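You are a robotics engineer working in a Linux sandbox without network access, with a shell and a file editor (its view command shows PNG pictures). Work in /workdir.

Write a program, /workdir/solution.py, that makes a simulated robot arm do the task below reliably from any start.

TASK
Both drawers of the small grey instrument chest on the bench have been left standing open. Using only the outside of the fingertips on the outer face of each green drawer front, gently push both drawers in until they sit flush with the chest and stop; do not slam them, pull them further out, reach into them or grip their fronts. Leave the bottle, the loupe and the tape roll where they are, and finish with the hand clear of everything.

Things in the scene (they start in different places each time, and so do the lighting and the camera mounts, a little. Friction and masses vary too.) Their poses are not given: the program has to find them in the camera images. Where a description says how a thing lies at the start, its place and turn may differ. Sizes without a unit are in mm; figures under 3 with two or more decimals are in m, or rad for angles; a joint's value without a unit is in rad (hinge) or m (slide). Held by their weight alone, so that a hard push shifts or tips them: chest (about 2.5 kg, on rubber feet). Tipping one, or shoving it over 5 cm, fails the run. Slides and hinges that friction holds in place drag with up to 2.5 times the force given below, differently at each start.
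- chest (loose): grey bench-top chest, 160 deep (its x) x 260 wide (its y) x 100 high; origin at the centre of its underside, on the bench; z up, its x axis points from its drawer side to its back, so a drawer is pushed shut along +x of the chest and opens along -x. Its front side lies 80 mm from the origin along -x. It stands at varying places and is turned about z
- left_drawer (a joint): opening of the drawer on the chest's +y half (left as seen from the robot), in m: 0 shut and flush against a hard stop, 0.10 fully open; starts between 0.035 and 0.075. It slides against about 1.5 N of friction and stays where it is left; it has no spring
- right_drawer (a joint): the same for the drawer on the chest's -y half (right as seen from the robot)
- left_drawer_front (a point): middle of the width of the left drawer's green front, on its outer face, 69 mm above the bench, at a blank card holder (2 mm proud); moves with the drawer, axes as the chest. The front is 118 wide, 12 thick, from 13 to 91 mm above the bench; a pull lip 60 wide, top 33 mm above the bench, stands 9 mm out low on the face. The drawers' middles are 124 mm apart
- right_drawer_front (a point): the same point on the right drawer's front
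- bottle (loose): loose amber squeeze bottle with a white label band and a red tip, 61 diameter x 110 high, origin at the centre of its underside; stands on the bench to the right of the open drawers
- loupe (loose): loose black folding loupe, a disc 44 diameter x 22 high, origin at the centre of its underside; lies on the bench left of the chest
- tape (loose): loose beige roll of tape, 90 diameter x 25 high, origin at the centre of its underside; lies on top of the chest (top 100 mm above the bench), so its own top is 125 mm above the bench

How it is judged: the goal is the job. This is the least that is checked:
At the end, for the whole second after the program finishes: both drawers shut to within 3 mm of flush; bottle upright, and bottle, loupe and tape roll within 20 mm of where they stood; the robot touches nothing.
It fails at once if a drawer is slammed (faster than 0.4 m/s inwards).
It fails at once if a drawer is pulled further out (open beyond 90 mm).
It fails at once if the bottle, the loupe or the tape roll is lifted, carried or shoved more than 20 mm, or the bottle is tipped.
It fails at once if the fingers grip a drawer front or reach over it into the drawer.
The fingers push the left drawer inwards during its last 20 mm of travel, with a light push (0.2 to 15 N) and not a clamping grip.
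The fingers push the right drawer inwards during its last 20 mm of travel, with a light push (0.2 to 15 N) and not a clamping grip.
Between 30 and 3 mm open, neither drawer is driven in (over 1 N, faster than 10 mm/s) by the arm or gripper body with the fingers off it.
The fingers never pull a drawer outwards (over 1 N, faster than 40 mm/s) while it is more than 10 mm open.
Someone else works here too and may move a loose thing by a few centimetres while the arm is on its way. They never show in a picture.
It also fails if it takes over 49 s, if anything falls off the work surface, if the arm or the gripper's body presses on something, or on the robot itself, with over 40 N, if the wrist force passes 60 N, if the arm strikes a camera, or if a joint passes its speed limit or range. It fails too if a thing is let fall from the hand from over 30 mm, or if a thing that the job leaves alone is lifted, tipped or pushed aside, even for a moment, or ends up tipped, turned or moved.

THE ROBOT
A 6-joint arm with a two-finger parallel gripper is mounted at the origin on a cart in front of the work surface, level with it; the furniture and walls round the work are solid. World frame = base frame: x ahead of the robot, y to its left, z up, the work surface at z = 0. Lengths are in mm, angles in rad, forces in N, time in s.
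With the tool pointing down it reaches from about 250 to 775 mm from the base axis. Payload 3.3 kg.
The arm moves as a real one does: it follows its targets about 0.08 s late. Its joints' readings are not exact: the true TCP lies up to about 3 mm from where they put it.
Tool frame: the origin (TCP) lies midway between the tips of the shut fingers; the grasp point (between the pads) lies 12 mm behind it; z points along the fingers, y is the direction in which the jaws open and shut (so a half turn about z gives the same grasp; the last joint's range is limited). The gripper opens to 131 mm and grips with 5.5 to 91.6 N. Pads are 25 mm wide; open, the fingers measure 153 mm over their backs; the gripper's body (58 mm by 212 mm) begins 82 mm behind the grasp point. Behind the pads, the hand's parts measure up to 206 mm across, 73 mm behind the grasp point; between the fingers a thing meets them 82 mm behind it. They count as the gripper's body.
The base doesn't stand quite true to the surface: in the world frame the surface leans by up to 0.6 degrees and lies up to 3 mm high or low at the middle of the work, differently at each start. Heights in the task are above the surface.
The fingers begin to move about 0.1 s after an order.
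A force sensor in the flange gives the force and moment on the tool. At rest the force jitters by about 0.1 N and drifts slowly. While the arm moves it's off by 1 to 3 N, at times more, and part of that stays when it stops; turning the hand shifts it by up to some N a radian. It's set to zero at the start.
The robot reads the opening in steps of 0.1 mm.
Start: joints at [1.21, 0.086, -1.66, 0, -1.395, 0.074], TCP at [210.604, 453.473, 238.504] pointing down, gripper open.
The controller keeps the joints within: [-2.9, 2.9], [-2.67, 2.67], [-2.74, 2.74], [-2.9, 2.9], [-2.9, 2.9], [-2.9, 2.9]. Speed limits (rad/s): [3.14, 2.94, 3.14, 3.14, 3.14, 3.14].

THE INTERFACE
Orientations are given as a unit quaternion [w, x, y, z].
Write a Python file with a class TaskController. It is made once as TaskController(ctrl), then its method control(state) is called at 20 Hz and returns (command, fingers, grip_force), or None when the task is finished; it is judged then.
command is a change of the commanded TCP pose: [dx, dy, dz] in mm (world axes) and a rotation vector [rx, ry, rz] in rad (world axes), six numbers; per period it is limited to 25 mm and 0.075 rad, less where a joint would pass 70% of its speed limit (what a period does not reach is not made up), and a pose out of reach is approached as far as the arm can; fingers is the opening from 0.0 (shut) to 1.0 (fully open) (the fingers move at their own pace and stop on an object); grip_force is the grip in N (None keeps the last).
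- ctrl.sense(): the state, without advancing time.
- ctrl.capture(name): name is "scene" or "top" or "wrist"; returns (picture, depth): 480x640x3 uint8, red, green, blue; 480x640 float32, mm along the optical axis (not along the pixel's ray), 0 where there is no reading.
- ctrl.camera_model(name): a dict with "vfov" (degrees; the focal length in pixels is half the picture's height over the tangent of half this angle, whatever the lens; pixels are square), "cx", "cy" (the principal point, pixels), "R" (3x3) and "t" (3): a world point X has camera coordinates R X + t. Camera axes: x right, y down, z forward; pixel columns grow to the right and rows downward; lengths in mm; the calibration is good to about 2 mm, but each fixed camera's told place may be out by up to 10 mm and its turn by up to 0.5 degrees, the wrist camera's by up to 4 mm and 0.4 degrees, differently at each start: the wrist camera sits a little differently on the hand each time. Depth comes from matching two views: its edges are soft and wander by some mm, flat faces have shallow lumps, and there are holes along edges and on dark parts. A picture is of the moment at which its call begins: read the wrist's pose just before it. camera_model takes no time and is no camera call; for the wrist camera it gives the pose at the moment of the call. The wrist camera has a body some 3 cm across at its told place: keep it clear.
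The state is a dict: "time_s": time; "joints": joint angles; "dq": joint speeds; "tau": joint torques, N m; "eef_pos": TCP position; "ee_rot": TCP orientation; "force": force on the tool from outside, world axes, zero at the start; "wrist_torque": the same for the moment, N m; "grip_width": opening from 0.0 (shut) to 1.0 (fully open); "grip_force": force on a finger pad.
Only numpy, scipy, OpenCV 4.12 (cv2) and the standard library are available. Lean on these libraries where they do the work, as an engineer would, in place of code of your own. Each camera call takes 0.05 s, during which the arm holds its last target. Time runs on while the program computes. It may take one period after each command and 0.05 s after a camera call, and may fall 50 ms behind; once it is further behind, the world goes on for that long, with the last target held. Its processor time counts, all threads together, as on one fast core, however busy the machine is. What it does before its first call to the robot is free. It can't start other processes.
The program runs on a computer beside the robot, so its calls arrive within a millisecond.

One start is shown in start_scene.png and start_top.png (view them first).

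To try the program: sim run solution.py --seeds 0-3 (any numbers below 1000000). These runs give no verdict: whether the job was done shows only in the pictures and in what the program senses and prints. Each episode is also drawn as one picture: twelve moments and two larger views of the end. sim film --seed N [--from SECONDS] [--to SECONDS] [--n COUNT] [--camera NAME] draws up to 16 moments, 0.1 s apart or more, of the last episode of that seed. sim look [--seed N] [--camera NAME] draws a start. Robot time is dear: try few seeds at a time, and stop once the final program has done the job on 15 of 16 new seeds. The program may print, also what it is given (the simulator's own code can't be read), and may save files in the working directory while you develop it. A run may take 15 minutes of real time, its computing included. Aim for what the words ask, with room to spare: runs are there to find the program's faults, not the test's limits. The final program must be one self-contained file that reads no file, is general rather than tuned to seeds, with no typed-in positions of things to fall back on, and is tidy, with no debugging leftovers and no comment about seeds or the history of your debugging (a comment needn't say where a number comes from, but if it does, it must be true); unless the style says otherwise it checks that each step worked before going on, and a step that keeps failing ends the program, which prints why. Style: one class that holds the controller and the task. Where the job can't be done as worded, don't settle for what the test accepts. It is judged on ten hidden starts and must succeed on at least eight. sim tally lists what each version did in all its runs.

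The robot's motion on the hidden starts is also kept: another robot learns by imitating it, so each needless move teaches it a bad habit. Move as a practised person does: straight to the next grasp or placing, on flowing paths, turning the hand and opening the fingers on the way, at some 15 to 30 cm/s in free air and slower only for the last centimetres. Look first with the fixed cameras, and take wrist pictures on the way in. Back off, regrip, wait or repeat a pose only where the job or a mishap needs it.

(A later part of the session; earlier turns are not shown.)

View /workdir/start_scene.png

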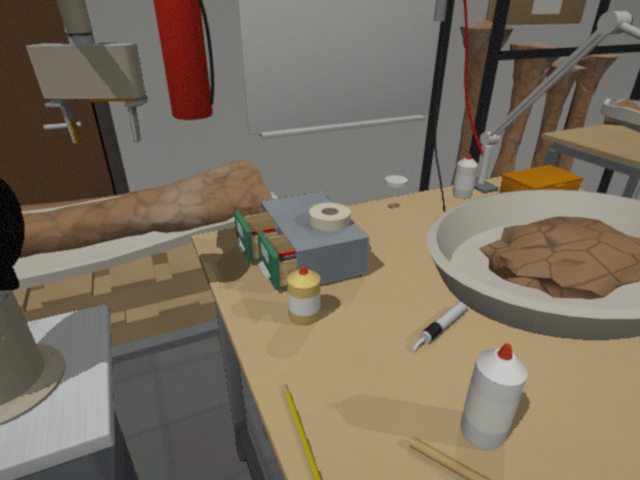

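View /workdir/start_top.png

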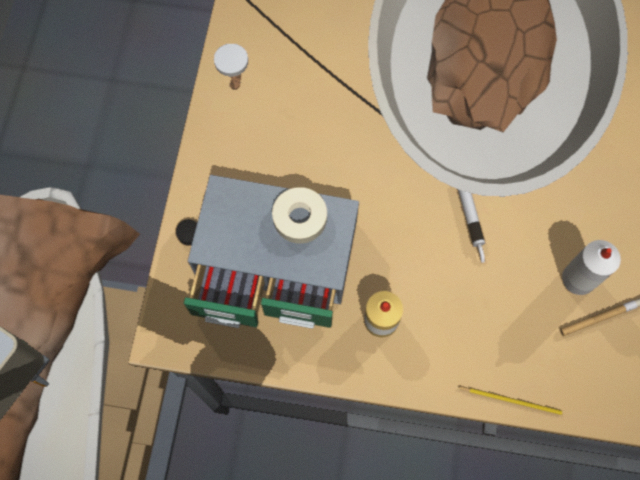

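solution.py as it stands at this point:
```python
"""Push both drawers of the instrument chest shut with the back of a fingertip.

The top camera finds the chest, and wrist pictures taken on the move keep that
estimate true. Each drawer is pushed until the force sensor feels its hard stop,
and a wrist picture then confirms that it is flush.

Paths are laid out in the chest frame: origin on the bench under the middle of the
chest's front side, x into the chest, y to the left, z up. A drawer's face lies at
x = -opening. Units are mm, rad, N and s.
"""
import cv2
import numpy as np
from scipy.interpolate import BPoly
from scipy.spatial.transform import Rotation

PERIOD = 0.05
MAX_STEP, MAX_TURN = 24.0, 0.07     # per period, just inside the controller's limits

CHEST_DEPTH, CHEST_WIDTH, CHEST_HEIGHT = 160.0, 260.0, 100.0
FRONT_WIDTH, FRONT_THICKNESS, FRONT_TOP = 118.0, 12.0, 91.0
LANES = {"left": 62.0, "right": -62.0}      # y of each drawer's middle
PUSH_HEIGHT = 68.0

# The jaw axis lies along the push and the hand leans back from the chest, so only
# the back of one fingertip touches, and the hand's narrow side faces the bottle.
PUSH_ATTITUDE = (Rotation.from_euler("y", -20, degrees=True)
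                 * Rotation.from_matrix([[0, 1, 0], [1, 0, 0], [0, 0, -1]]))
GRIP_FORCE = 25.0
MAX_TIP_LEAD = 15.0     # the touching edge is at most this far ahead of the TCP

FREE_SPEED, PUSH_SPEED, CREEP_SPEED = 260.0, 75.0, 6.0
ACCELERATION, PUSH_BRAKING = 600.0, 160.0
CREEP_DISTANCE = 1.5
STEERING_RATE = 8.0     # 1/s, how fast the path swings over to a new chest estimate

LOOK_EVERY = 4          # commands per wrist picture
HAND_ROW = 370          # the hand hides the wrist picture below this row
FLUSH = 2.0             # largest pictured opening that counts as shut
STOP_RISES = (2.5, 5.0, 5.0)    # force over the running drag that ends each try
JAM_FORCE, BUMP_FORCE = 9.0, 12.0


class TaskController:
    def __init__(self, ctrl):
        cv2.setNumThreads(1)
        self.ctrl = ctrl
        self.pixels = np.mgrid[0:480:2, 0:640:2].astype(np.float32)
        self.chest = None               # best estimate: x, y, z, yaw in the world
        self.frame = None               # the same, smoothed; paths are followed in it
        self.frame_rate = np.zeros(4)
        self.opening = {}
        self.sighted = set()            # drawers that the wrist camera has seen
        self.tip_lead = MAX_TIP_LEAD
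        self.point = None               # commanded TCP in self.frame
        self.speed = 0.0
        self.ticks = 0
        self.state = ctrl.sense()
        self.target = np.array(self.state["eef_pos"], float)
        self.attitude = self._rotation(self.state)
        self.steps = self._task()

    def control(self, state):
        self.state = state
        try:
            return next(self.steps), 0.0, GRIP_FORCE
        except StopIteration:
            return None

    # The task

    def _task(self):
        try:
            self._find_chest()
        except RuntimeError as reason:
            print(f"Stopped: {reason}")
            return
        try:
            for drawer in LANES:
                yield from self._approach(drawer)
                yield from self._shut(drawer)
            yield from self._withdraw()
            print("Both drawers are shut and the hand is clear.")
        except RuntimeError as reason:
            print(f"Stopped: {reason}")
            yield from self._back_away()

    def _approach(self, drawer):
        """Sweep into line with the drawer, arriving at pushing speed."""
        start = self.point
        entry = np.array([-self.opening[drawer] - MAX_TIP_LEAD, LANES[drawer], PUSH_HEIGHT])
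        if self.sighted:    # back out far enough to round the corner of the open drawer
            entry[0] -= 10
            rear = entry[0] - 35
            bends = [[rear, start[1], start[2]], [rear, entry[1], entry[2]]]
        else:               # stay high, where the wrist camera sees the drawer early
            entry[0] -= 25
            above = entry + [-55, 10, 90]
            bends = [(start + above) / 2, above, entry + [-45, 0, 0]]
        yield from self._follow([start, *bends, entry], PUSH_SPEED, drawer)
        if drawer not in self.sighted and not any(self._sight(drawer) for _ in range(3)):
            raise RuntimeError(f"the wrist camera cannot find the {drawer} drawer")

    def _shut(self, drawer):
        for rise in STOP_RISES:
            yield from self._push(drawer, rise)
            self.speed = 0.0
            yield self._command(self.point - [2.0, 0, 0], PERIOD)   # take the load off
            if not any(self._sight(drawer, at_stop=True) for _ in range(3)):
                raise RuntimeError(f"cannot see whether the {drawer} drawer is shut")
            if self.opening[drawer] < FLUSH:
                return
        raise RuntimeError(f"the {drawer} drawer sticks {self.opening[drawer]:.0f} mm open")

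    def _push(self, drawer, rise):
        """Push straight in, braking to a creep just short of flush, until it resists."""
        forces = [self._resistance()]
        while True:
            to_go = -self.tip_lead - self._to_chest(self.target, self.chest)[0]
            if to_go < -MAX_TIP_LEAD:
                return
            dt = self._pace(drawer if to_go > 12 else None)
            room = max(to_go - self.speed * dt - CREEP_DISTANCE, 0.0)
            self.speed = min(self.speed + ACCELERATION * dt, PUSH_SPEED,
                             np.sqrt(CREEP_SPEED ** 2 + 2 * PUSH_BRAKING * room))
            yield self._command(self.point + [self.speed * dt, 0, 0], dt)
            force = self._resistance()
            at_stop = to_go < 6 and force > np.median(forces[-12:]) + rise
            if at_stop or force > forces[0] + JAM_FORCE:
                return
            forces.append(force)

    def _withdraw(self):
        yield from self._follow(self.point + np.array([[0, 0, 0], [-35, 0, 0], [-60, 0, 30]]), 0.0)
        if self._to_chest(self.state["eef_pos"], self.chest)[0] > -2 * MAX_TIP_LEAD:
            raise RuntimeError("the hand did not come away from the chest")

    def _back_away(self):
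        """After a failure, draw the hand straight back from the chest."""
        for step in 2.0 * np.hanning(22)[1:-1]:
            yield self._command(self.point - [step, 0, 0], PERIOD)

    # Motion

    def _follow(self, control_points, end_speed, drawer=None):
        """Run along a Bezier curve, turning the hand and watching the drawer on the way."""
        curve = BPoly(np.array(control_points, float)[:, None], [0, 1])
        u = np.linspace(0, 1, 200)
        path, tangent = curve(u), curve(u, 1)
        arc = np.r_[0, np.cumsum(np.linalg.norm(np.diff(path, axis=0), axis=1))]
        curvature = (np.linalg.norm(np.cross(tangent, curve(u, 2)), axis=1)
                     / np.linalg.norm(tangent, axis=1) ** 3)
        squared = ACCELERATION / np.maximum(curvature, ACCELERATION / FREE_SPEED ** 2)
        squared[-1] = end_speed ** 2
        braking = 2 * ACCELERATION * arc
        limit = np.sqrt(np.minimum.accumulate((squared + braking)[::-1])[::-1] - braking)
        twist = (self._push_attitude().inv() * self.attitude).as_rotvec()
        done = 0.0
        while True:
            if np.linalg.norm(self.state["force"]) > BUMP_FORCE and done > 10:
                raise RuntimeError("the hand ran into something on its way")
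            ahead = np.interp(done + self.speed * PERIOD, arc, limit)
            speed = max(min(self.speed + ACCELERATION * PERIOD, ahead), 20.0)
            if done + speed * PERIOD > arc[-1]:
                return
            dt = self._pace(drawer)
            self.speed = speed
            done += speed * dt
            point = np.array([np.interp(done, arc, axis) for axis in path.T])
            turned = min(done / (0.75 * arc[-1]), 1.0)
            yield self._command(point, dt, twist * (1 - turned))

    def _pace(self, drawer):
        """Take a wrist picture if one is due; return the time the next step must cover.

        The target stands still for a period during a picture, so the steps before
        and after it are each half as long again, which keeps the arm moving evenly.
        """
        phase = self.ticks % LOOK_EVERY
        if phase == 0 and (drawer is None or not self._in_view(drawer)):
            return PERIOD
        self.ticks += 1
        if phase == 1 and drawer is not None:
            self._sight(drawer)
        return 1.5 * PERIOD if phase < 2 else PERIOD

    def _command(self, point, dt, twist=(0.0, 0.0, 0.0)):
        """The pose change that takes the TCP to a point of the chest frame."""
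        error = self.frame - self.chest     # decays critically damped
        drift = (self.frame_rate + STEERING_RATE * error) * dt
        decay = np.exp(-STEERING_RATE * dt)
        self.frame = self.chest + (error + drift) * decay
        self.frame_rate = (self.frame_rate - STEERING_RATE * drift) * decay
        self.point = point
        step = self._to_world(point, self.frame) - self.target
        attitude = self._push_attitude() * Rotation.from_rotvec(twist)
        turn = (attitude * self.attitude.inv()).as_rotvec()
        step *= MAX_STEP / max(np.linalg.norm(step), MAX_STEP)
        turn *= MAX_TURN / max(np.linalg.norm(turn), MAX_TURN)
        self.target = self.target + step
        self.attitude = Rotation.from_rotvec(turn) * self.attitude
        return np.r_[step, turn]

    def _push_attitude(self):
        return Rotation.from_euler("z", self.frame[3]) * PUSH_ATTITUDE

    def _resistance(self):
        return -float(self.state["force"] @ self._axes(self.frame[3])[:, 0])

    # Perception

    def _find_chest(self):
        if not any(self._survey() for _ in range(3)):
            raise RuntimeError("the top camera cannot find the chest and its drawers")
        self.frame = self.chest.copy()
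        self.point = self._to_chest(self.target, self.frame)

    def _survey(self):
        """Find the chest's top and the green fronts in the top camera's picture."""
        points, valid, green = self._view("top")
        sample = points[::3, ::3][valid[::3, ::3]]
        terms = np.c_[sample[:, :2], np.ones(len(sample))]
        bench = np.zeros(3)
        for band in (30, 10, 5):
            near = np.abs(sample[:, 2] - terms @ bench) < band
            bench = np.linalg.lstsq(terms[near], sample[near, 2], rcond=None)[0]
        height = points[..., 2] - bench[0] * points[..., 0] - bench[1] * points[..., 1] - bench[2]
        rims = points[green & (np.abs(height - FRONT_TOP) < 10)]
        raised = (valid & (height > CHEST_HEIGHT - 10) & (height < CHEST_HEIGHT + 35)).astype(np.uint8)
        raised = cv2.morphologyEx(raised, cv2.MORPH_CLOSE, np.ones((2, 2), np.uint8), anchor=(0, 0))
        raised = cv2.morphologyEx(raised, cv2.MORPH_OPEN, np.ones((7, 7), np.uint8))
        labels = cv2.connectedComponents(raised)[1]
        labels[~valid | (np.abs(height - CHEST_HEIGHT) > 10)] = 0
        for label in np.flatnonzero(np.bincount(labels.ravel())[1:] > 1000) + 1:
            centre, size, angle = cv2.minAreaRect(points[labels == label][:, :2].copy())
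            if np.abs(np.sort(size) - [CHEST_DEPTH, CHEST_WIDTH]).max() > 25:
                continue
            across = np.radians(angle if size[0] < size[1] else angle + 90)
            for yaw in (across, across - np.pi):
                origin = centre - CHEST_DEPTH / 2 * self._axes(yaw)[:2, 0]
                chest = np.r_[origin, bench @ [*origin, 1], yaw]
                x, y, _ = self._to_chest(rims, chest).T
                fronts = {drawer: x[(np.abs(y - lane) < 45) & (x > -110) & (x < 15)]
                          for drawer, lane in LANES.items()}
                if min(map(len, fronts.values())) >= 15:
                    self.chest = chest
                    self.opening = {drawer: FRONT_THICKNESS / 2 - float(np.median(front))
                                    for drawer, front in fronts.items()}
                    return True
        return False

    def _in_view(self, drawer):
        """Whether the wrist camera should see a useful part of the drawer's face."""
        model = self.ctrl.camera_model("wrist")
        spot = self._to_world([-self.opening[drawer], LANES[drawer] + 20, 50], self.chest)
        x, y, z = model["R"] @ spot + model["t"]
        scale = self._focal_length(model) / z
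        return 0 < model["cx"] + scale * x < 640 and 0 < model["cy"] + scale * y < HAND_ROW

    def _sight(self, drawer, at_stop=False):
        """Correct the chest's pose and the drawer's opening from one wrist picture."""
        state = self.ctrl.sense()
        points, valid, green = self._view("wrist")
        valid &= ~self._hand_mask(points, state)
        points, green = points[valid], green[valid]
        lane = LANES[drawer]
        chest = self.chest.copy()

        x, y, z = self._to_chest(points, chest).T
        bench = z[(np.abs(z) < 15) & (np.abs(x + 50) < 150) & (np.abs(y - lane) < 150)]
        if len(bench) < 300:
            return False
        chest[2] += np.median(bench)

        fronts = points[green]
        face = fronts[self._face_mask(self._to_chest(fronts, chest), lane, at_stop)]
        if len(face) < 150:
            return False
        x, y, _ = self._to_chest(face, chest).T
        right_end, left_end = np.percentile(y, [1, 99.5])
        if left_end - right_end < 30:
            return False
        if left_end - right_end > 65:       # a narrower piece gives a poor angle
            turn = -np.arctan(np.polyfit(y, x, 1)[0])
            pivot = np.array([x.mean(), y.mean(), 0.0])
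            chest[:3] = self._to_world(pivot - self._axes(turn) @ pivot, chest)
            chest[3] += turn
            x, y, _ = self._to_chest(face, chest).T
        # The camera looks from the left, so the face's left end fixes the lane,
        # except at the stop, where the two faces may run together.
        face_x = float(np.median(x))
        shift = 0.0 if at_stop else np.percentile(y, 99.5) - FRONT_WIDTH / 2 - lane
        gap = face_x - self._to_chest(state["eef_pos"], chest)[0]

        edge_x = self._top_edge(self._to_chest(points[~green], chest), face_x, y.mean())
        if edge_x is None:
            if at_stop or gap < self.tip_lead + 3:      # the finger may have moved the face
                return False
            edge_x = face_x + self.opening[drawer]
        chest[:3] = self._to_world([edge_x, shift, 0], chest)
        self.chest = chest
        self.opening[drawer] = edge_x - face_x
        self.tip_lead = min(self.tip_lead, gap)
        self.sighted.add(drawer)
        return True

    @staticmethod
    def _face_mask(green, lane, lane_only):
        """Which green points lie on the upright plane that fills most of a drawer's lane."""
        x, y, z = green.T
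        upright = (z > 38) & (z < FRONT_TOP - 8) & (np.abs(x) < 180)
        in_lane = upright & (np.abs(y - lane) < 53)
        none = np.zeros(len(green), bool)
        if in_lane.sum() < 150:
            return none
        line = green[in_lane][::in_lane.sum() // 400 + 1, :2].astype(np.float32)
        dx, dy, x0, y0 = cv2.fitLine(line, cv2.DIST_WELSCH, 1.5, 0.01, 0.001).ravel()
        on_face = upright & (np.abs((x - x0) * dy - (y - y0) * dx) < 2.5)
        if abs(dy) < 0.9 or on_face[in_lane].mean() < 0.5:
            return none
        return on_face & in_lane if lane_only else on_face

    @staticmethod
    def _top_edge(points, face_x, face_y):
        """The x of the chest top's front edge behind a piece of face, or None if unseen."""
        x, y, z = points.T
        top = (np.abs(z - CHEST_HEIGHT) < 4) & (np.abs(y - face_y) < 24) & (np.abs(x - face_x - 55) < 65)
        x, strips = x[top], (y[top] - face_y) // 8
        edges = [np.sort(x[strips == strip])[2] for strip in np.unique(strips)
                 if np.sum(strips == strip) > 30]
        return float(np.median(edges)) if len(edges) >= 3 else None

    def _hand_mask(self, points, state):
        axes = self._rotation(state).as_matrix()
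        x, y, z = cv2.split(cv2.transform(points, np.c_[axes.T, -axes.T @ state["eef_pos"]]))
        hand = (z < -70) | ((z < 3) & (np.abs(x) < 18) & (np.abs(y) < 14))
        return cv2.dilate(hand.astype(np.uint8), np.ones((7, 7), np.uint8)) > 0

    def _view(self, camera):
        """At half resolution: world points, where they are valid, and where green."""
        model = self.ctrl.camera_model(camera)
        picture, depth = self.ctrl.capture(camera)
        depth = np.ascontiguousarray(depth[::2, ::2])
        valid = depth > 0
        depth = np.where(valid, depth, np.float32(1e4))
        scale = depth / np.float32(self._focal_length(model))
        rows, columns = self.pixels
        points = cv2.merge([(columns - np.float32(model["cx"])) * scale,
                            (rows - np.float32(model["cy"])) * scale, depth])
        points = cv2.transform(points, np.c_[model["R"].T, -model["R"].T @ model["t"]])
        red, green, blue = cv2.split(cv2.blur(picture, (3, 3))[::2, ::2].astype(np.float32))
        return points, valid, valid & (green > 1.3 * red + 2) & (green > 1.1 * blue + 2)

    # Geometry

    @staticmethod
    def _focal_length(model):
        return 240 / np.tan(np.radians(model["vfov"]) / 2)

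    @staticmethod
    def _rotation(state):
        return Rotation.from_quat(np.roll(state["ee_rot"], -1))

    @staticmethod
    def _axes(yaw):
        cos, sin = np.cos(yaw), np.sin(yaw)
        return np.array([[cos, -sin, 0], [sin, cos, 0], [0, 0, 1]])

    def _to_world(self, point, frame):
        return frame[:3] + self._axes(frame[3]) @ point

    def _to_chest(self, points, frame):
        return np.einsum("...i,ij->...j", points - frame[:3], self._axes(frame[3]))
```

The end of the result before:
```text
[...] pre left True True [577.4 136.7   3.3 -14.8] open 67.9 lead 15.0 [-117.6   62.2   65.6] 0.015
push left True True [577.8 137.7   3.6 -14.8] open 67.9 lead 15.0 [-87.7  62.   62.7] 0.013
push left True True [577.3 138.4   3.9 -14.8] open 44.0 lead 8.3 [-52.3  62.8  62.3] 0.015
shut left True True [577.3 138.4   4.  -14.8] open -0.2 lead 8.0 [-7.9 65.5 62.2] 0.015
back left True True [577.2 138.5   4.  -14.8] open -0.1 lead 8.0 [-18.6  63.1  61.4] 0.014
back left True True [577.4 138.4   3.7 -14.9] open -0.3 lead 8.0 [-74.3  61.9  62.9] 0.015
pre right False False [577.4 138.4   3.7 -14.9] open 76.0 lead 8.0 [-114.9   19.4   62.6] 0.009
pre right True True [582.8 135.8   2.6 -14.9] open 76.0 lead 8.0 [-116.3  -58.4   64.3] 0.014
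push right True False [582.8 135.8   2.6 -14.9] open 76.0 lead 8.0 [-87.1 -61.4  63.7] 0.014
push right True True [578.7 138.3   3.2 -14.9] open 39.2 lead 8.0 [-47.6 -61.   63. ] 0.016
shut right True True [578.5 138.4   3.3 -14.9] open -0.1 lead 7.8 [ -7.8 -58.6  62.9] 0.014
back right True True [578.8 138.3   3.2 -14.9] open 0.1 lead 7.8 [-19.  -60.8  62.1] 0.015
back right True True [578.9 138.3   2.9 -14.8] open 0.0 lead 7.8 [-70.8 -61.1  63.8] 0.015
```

```bash
cd /workdir; python3 - <<'E'
s=open('solution.py').read()
s=s.replace("if left_end - right_end < 30:","if left_end - right_end < 20:")
s=s.replace('''            yield self._command(self.point - [2.0, 0, 0], PERIOD)   # take the load off
''','''            reached = self._to_chest(self.state["eef_pos"], self.frame)[0]
            yield self._command(np.r_[reached - 2.0, self.point[1:]], PERIOD)   # take the load off
''')
s=s.replace("dt = self._pace(drawer if to_go > 12 else None)","dt = self._pace(drawer, to_go > 15)")
s=s.replace("dt = self._pace(drawer)\n","dt = self._pace(drawer, drawer is not None)\n")
s=s.replace("def _pace(self, drawer):","def _pace(self, drawer, watch):")
s=s.replace("if phase == 0 and (drawer is None or not self._in_view(drawer)):","if phase == 0 and not (watch and self._in_view(drawer)):")
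s=s.replace("if phase == 1 and drawer is not None:","if phase == 1:")
s=s.replace("            self.speed = 0.0\n            reached","            self.speed, self.ticks = 0.0, 0\n            reached")
open('solution.py','w').write(s)
E
cat > wrap.txt <<'E'

import pickle as _pk, time as _tm
_Base = TaskController
INJECT = None
class _Spy:
    def __init__(s,c): s.c=c; s.pics=[]
    def sense(s): return s.c.sense()
    def camera_model(s,n): return s.c.camera_model(n)
    def capture(s,n):
        st=s.c.sense(); m=s.c.camera_model(n); r=s.c.capture(n); s.pics.append((n,st,m)+tuple(r)); return r
class TaskController(_Base):
    def __init__(s,ctrl):
        s.log=[]; s.ev=[]; super().__init__(_Spy(ctrl))
    def _sight(s,d,at_stop=False):
        t=s.ctrl.sense()['time_s']; ok=super()._sight(d,at_stop)
        s.ev.append((t,d,at_stop,ok,s.chest.copy(),s.opening[d],s.tip_lead)); return ok
    def _survey(s):
        ok=super()._survey()
        if ok and INJECT: INJECT(s)
        s.ev.append((0,'top',0,ok,s.chest.copy(),dict(s.opening),0)); return ok
    def control(s,st):
        r=super().control(st); s.log.append((st,s.target.copy(),s.chest.copy()))
        if r is None:
            s.ctrl.capture('top'); n='/workdir/data/r_%d.pkl'%int(_tm.time()*1000)
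            _pk.dump((s.log,s.ev,s.ctrl.pics),open(n,'wb')); print(n)
        return r
E
cat > ana.py <<'E'
import pickle,sys,glob,numpy as np,cv2,solution as S
np.set_printoptions(precision=1,suppress=True,linewidth=200)
ims=[]
for f in sys.argv[1:]:
    log,ev,pics=pickle.load(open(f,'rb'));print(f)
    for e in ev:print('  %.2f'%e[0],e[1],int(e[2]),e[3],e[4]*[1,1,1,57.3],e[5] if e[1]=='top' else '%.1f'%e[5],'%.1f'%e[6])
    ch=log[-1][2];A=S.TaskController._axes(ch[3])
    t=np.array([l[0]['time_s'] for l in log]);p=(np.array([l[0]['eef_pos'] for l in log])-ch[:3])@A;F=np.array([l[0]['force'] for l in log])@A
    v=np.linalg.norm(np.diff(p,axis=0),axis=1)/np.diff(t);q=np.array([l[0]['joints'] for l in log])
    print('  T %.2f first move %.2f maxFx %.1f max|F| %.1f'%(t[-1],t[1],-F[:,0].min(),np.linalg.norm(F,axis=1).max()),'q3min %.2f q5max %.2f'%(q[:,2].min(),q[:,4].max()))
    im=np.full((400,1600,3),255,'uint8')
    pl=lambda x,y,c:cv2.polylines(im,[np.c_[x,y].astype('int32')],False,c,1,cv2.LINE_AA)
    for g in range(0,350,50):pl([0,900],[390-g]*2,(220,)*3)
    pl(t[1:]*90,390-v,(255,0,0));pl(t*90,340+F[:,0]*20,(0,0,255));pl(t*90,340-F[:,1]*20,(0,180,0));pl(t*90,340-F[:,2]*20,(180,0,180))
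    pl(1300+p[:,0]*.8,300-p[:,1]*.7,(0,0,0));pl(1600+p[:,0]*.8,390-p[:,2],(0,120,255))
    for d,y in S.LANES.items():
        o=ev[0][5][d];pl(1300+np.array([0,-o,-o,0])*.8,300-np.array([y+59,y+59,y-59,y-59])*.7,(0,160,0))
    ims.append(im)
cv2.imwrite('a.png',np.vstack(ims))
E
cat solution.py wrap.txt > dev.py; sim run dev.py --seeds 2-4; python3 ana.py data/r_*
```

View /workdir/a.png

```text
seed 2: ran (8.9 s)
  peaks (forces smoothed over 0.04 s; joint_speed as a share of its limit): {'wrist_N': 10.16, 'joint_speed': 0.26}
  printed:
    Both drawers are shut and the hand is clear.
    /workdir/data/r_1799216996429.pkl
seed 3: ran (8.85 s)
  peaks (forces smoothed over 0.04 s; joint_speed as a share of its limit): {'wrist_N': 12.95, 'joint_speed': 0.29}
  printed:
    Both drawers are shut and the hand is clear.
    /workdir/data/r_1799216987211.pkl
seed 4: ran (8.75 s)
  peaks (forces smoothed over 0.04 s; joint_speed as a share of its limit): {'wrist_N': 8.74, 'joint_speed': 0.27}
  printed:
    Both drawers are shut and the hand is clear.
    /workdir/data/r_1799216990201.pkl
seed 2 drawn, picture: /workdir/pics/film_9_2.png
seed 3 drawn, picture: /workdir/pics/film_9_3.png
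seed 4 drawn, picture: /workdir/pics/film_9_4.png
3 run
data/r_1799216987211.pkl
  0.00 top 0 True [509.8 154.9  -0.6  -0.2] {'left': 43.28304559345057, 'right': 55.43469566997731} 0.0
  0.75 left 0 True [506.5 155.9  -2.3   0.3] 43.3 15.0
  1.00 left 0 True [506.8 155.4  -2.3   0.2] 43.3 15.0
  1.25 left 0 True [502.3 154.4  -2.3   0. ] 38.6 15.0
  1.50 left 0 True [501.9 154.2  -2.3  -0.2] 38.1 15.0
  1.75 left 0 True [502.4 154.2  -2.   -0.3] 38.1 15.0
  2.00 left 0 True [501.5 154.6  -1.8  -0.7] 37.7 15.0
  2.25 left 0 True [501.6 154.8  -1.6  -0.7] 37.8 15.0
  2.50 left 0 True [502.2 155.1  -1.4  -0.7] 34.6 5.9
  2.75 left 0 True [501.9 155.8  -1.3  -0.7] 16.9 5.9
  3.70 left 1 True [502.2 155.8  -1.1  -0.7] -0.3 5.8
  4.60 right 0 True [507.4 155.   -2.5  -0.7] 55.4 5.8
  4.85 right 0 True [507.9 154.8  -2.5  -0.7] 55.4 5.8
  5.10 right 0 True [504.1 155.4  -2.2  -0.7] 51.6 5.8
  5.35 right 0 True [504.1 155.5  -2.   -0.7] 45.4 5.8
  5.60 right 0 True [504.2 155.9  -1.8  -0.7] 28.2 5.8
  6.75 right 1 True [504.4 155.9  -1.6  -0.7] -0.5 5.8
  T 7.50 first move 0.10 maxFx 11.5 max|F| 13.8 q3min -2.42 q5max -0.60
data/r_1799216990201.pkl
  0.00 top 0 True [487.  147.3   1.7 -10. ] {'left': 58.81017762272146, 'right': 55.80826174396813} 0.0
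  0.70 left 0 True [487.2 139.9  -1.3 -14.1] 58.8 15.0
  0.95 left 0 True [491.1 140.9  -1.5 -11.9] 58.8 15.0
  1.20 left 0 True [488.4 138.2  -1.3 -13.6] 58.8 15.0
  1.45 left 0 True [490.4 139.3  -1.  -13.1] 58.8 15.0
  1.70 left 0 True [491.4 140.   -0.6 -12.8] 58.8 15.0
  1.95 left 0 True [491.4 139.3  -0.4 -12.8] 58.8 15.0
  2.20 left 0 True [491.4 139.5  -0.3 -12.8] 58.9 11.1
  2.45 left 0 True [491.8 140.9  -0.1 -12.8] 43.0 8.2
  2.70 left 0 True [492.  141.5  -0.1 -12.8] 24.4 8.2
  3.70 left 1 True [492.2 141.5  -0.  -12.8] 0.1 8.0
  4.60 right 0 True [497.9 140.   -0.5 -12.8] 55.8 8.0
  4.85 right 0 True [491.8 141.   -0.5 -13.2] 49.1 8.0
  5.10 right 0 True [492.5 141.6  -0.2 -13.2] 49.6 8.0
  5.35 right 0 True [492.4 141.   -0.1 -13.2] 44.8 8.0
  5.60 right 0 True [492.5 141.4   0.1 -13.2] 26.0 8.0
  6.65 right 1 True [492.8 141.3   0.2 -13.2] -0.1 7.8
  T 7.40 first move 0.10 maxFx 8.0 max|F| 9.0 q3min -2.43 q5max -0.65
data/r_1799216996429.pkl
  0.00 top 0 True [525.2 163.9   9.3 -11. ] {'left': 56.61098758294293, 'right': 68.61763622841835} 0.0
  0.80 left 0 True [511.5 154.5  -2.6 -13. ] 56.6 15.0
  1.05 left 0 True [513.5 155.1  -2.3 -12.5] 56.6 15.0
  1.30 left 0 True [513.1 154.8  -2.  -13.2] 56.6 15.0
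  1.55 left 0 True [513.4 155.1  -1.6 -13. ] 56.6 15.0
  1.80 left 0 True [513.1 155.4  -1.3 -13.2] 56.6 15.0
  2.05 left 0 True [514.9 155.5  -1.3 -13.2] 58.7 15.0
  2.30 left 0 True [515.  155.9  -1.2 -13.2] 55.9 8.0
  2.55 left 0 True [514.7 156.4  -1.2 -13.2] 35.8 8.0
  2.80 left 0 True [515.  156.6  -1.2 -13.2] 17.5 8.0
  3.70 left 1 True [514.8 156.6  -1.2 -13.2] -0.4 7.9
  4.65 right 0 True [521.1 153.6  -2.3 -13.2] 68.6 7.9
  4.90 right 0 True [521.6 153.8  -2.4 -13.4] 68.6 7.9
  5.15 right 0 True [516.6 155.3  -2.4 -13.4] 63.7 7.9
  5.40 right 0 True [516.8 155.8  -2.3 -13.4] 53.7 7.9
  5.65 right 0 True [516.8 156.   -2.3 -13.4] 37.3 7.9
  5.90 right 0 True [517.2 156.5  -2.3 -13.4] 19.1 7.9
  6.80 right 1 True [517.  156.5  -2.3 -13.4] -0.3 7.8
  T 7.55 first move 0.10 maxFx 8.7 max|F| 11.0 q3min -2.39 q5max -0.65
```

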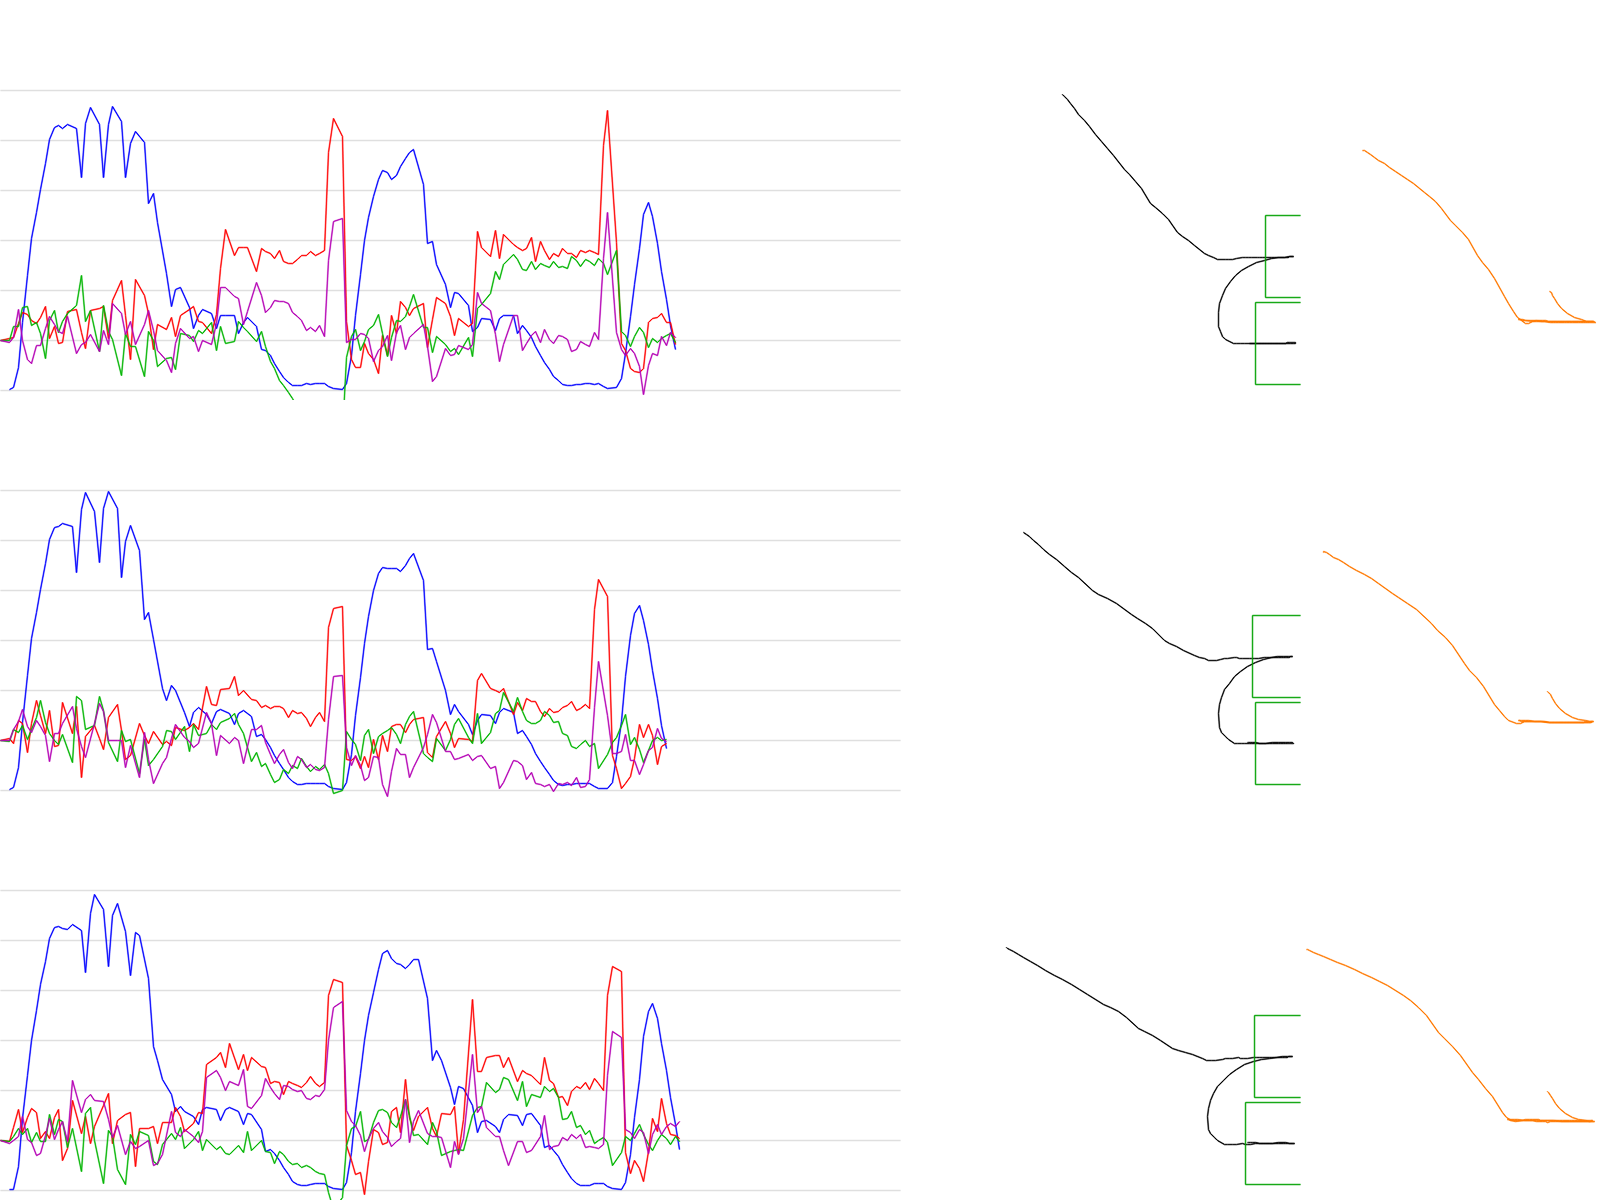

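```bash
cd /workdir; python3 - <<'E'
s=open('solution.py').read()
a=s.index("    def _sight(self"); b=s.index("    @staticmethod\n    def _face_mask")
s=s[:a]+'''    def _sight(self, drawer):
        """Correct the chest's pose and the drawer's opening from one wrist picture.

        Once the finger is at the face, only distances along the push are corrected,
        so that the fingertip is not rubbed across it.
        """
        state = self.ctrl.sense()
        points, valid, green = self._view("wrist")
        valid &= ~self._hand_mask(points, state)
        fronts, others = points[valid & green], points[valid & ~green]
        lane, opening, chest = LANES[drawer], self.opening[drawer], self.chest.copy()
        touching = self._to_chest(state["eef_pos"], chest)[0] > -opening - self.tip_lead - 3

        face = fronts[self._face_mask(self._to_chest(fronts, chest), lane, touching)]
        if len(face) < 150:
            return False
        if not touching:
            chest = self._align(chest, face, others, lane)
            if chest is None:
                return False
        x, y, _ = self._to_chest(face, chest).T
        face_x = float(np.median(x))
        gap = face_x - self._to_chest(state["eef_pos"], chest)[0]
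        edge_x = self._top_edge(self._to_chest(others, chest), face_x, y.mean())
        if edge_x is None:
            if touching:
                return False
            edge_x = face_x + opening
        chest[:3] = self._to_world([edge_x, 0, 0], chest)
        self.chest = chest
        self.opening[drawer] = edge_x - face_x
        self.tip_lead = min(self.tip_lead, gap)
        self.sighted.add(drawer)
        return True

    def _align(self, chest, face, others, lane):
        """The chest pose with its height, turn and sideways place set from a wrist picture."""
        x, y, z = self._to_chest(others, chest).T
        bench = z[(np.abs(z) < 20) & (np.abs(x + 50) < 150) & (np.abs(y - lane) < 150)]
        x, y, _ = self._to_chest(face, chest).T
        right_end, left_end = np.percentile(y, [1, 99.5])
        if len(bench) < 300 or left_end - right_end < 30:
            return None
        slope, offset = np.polyfit(y, x, 1)
        turn = -np.arctan(slope) if left_end - right_end > 65 else 0.0  # else too narrow to tell
        # The camera looks from the left, so the face's left end is the one in view.
        corner = np.array([offset + slope * left_end, left_end, np.median(bench)])
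        origin = corner - self._axes(turn) @ [corner[0], lane + FRONT_WIDTH / 2, 0]
        return np.r_[self._to_world(origin, chest), chest[3] + turn]

'''+s[b:]
s=s.replace("self._sight(drawer, at_stop=True)","self._sight(drawer)")
s=s.replace("260.0, 75.0, 6.0","260.0, 75.0, 4.0").replace("CREEP_DISTANCE = 1.5","CREEP_DISTANCE = 1.0").replace("(2.5, 5.0, 5.0) ","(2.0, 5.0, 5.0) ")
s=s.replace("dt = self._pace(drawer, drawer is not None)","dt = self._pace(drawer, drawer is not None and arc[-1] - done < WATCH_DISTANCE)")
s=s.replace("HAND_ROW = 370 ","WATCH_DISTANCE = 190.0  # pictures begin this far before the end of an approach\nHAND_ROW = 370 ")
open('solution.py','w').write(s)
w=open('wrap.txt').read()
w=w.replace("""    def _sight(s,d,at_stop=False):
        t=s.ctrl.sense()['time_s']; ok=super()._sight(d,at_stop)
        s.ev.append((t,d,at_stop,""","""    def _sight(s,d):
        t=s.ctrl.sense()['time_s']
        if t<BLIND: s.ctrl.capture('wrist'); s.sighted.add(d); return False
        ok=super()._sight(d)
        s.ev.append((t,d,0,""").replace("INJECT = None","INJECT = None\nBLIND = 0")
open('wrap.txt','w').write(w)
E
mkdir -p old; mv data/r_* old/
mk(){ cat solution.py wrap.txt > $1; cat >> $1 <<E
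BLIND=$2
def INJECT(s): s.chest=s.chest+np.array([$3])
E
}
mk devA.py 1.45 "38,12,0,0.10"; mk devB.py 1.45 "-15,38,0,-0.10"; mk devC.py 1.45 "15,-38,0,0.05"
sim run devA.py --seeds 5; sim run devB.py --seeds 6;sim run devC.py --seeds 7; python3 ana.py data/r_*
```

View /workdir/a.png

```text
seed 5: ran (8.85 s)
  peaks (forces smoothed over 0.04 s; joint_speed as a share of its limit): {'wrist_N': 7.78, 'joint_speed': 0.25}
  printed:
    Both drawers are shut and the hand is clear.
    /workdir/data/r_1799217056410.pkl
seed 5 drawn, picture: /workdir/pics/film_10_5.png
1 run
seed 6: ran (8.7 s)
  peaks (forces smoothed over 0.04 s; joint_speed as a share of its limit): {'wrist_N': 11.79, 'joint_speed': 0.27}
  printed:
    Both drawers are shut and the hand is clear.
    /workdir/data/r_1799217083025.pkl
seed 6 drawn, picture: /workdir/pics/film_11_6.png
1 run
seed 7: ran (9.3 s)
  peaks (forces smoothed over 0.04 s; joint_speed as a share of its limit): {'wrist_N': 9.11, 'joint_speed': 0.26}
  printed:
    Both drawers are shut and the hand is clear.
    /workdir/data/r_1799217109105.pkl
seed 7 drawn, picture: /workdir/pics/film_12_7.png
1 run
data/r_1799217056410.pkl
  0.00 top 0 True [602.9 119.1  -1.1  -3.4] {'left': 40.08268344665002, 'right': 51.06187586823599} 0.0
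  1.60 left 0 True [572.3 105.1  -4.5  -3.4] 37.7 15.0
  1.85 left 0 True [571.5 105.8  -3.8  -3.4] 36.9 15.0
  2.10 left 0 True [562.8 103.4  -3.5  -8.4] 36.9 15.0
  2.35 left 0 True [563.  103.6  -3.3  -8.4] 37.0 15.0
  2.60 left 0 True [563.1 103.6  -3.3  -8.4] 37.3 13.5
  2.85 left 0 True [563.  103.6  -3.3  -8.4] 23.2 9.1
  3.90 left 0 True [562.9 103.6  -3.3  -8.4] -0.1 9.0
  4.80 right 0 True [566.1 103.6  -4.5  -8.4] 51.1 9.0
  5.05 right 0 True [566.6 103.6  -4.6  -8.6] 51.1 9.0
  5.30 right 0 True [565.4 103.8  -4.5  -8.6] 50.1 9.0
  5.55 right 0 True [565.7 103.7  -4.5  -8.6] 37.9 9.0
  5.80 right 0 True [565.5 103.7  -4.5  -8.6] 18.7 9.0
  6.75 right 0 True [565.4 103.8  -4.5  -8.6] -0.2 9.0
  T 7.50 first move 0.10 maxFx 8.5 max|F| 9.0 q3min -2.30 q5max -0.60
data/r_1799217083025.pkl
  0.00 top 0 True [525.5 214.2   1.9 -10.2] {'left': 77.81261606848787, 'right': 65.97254024006533} 0.0
  1.55 left 0 True [529.1 163.7   5.  -10.2] 77.8 15.0
  1.80 left 0 True [528.8 163.5   5.2 -10.2] 77.8 15.0
  2.05 left 0 False [528.8 163.5   5.2 -10.2] 77.8 15.0
  2.30 left 0 True [526.3 163.9   5.2 -10.2] 64.9 5.1
  2.55 left 0 True [526.1 164.    5.2 -10.2] 46.9 4.6
  2.80 left 0 True [526.3 163.9   5.2 -10.2] 29.7 4.6
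  3.95 left 0 True [526.7 163.9   5.2 -10.2] 0.4 4.6
  4.90 right 0 True [541.5 168.2   4.8  -6. ] 66.0 4.6
  5.15 right 0 True [541.8 168.4   4.9  -5.7] 66.0 4.6
  5.40 right 0 True [535.9 169.2   5.1  -5.7] 60.2 4.6
  5.65 right 0 True [535.8 169.2   5.1  -5.7] 53.2 4.6
  5.90 right 0 True [535.9 169.2   5.1  -5.7] 35.9 4.6
  6.15 right 0 True [536.4 169.1   5.1  -5.7] 18.0 4.6
  6.60 right 0 True [536.7 169.1   5.1  -5.7] 0.4 4.6
  T 7.35 first move 0.10 maxFx 12.2 max|F| 13.2 q3min -2.36 q5max -0.64
data/r_1799217109105.pkl
  0.00 top 0 True [565.9 135.3   2.8  -6. ] {'left': 52.295116868726694, 'right': 73.99393772714481} 0.0
  1.45 left 0 True [541.7 165.1   0.6  -9.2] 47.0 15.0
  1.70 left 0 True [541.5 165.1   0.8  -9.1] 46.3 15.0
  1.95 left 0 True [541.6 165.8   1.2  -9.1] 46.3 15.0
  2.20 left 0 True [541.7 166.8   1.4  -9.2] 46.5 15.0
  2.45 left 0 True [541.7 166.8   1.4  -9.2] 46.7 15.0
  2.70 left 0 True [541.7 166.8   1.4  -9.2] 37.3 6.1
  2.95 left 0 True [541.5 166.9   1.4  -9.2] 18.7 6.1
  3.95 left 0 True [542.  166.8   1.4  -9.2] 0.1 6.0
  4.90 right 0 True [546.9 166.3   0.3  -9.2] 74.0 6.0
  5.15 right 0 True [546.9 165.9   0.   -9.2] 74.0 6.0
  5.40 right 0 True [546.9 166.3   0.1  -9.2] 74.0 6.0
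  5.65 right 0 True [542.2 167.1   0.1  -9.2] 61.6 6.0
  5.90 right 0 True [542.5 167.    0.1  -9.2] 44.2 6.0
  6.15 right 0 True [542.6 167.    0.1  -9.2] 27.8 6.0
  7.20 right 0 True [542.7 167.    0.1  -9.2] -0.1 6.0
  T 7.95 first move 0.10 maxFx 8.8 max|F| 10.4 q3min -2.34 q5max -0.64
```

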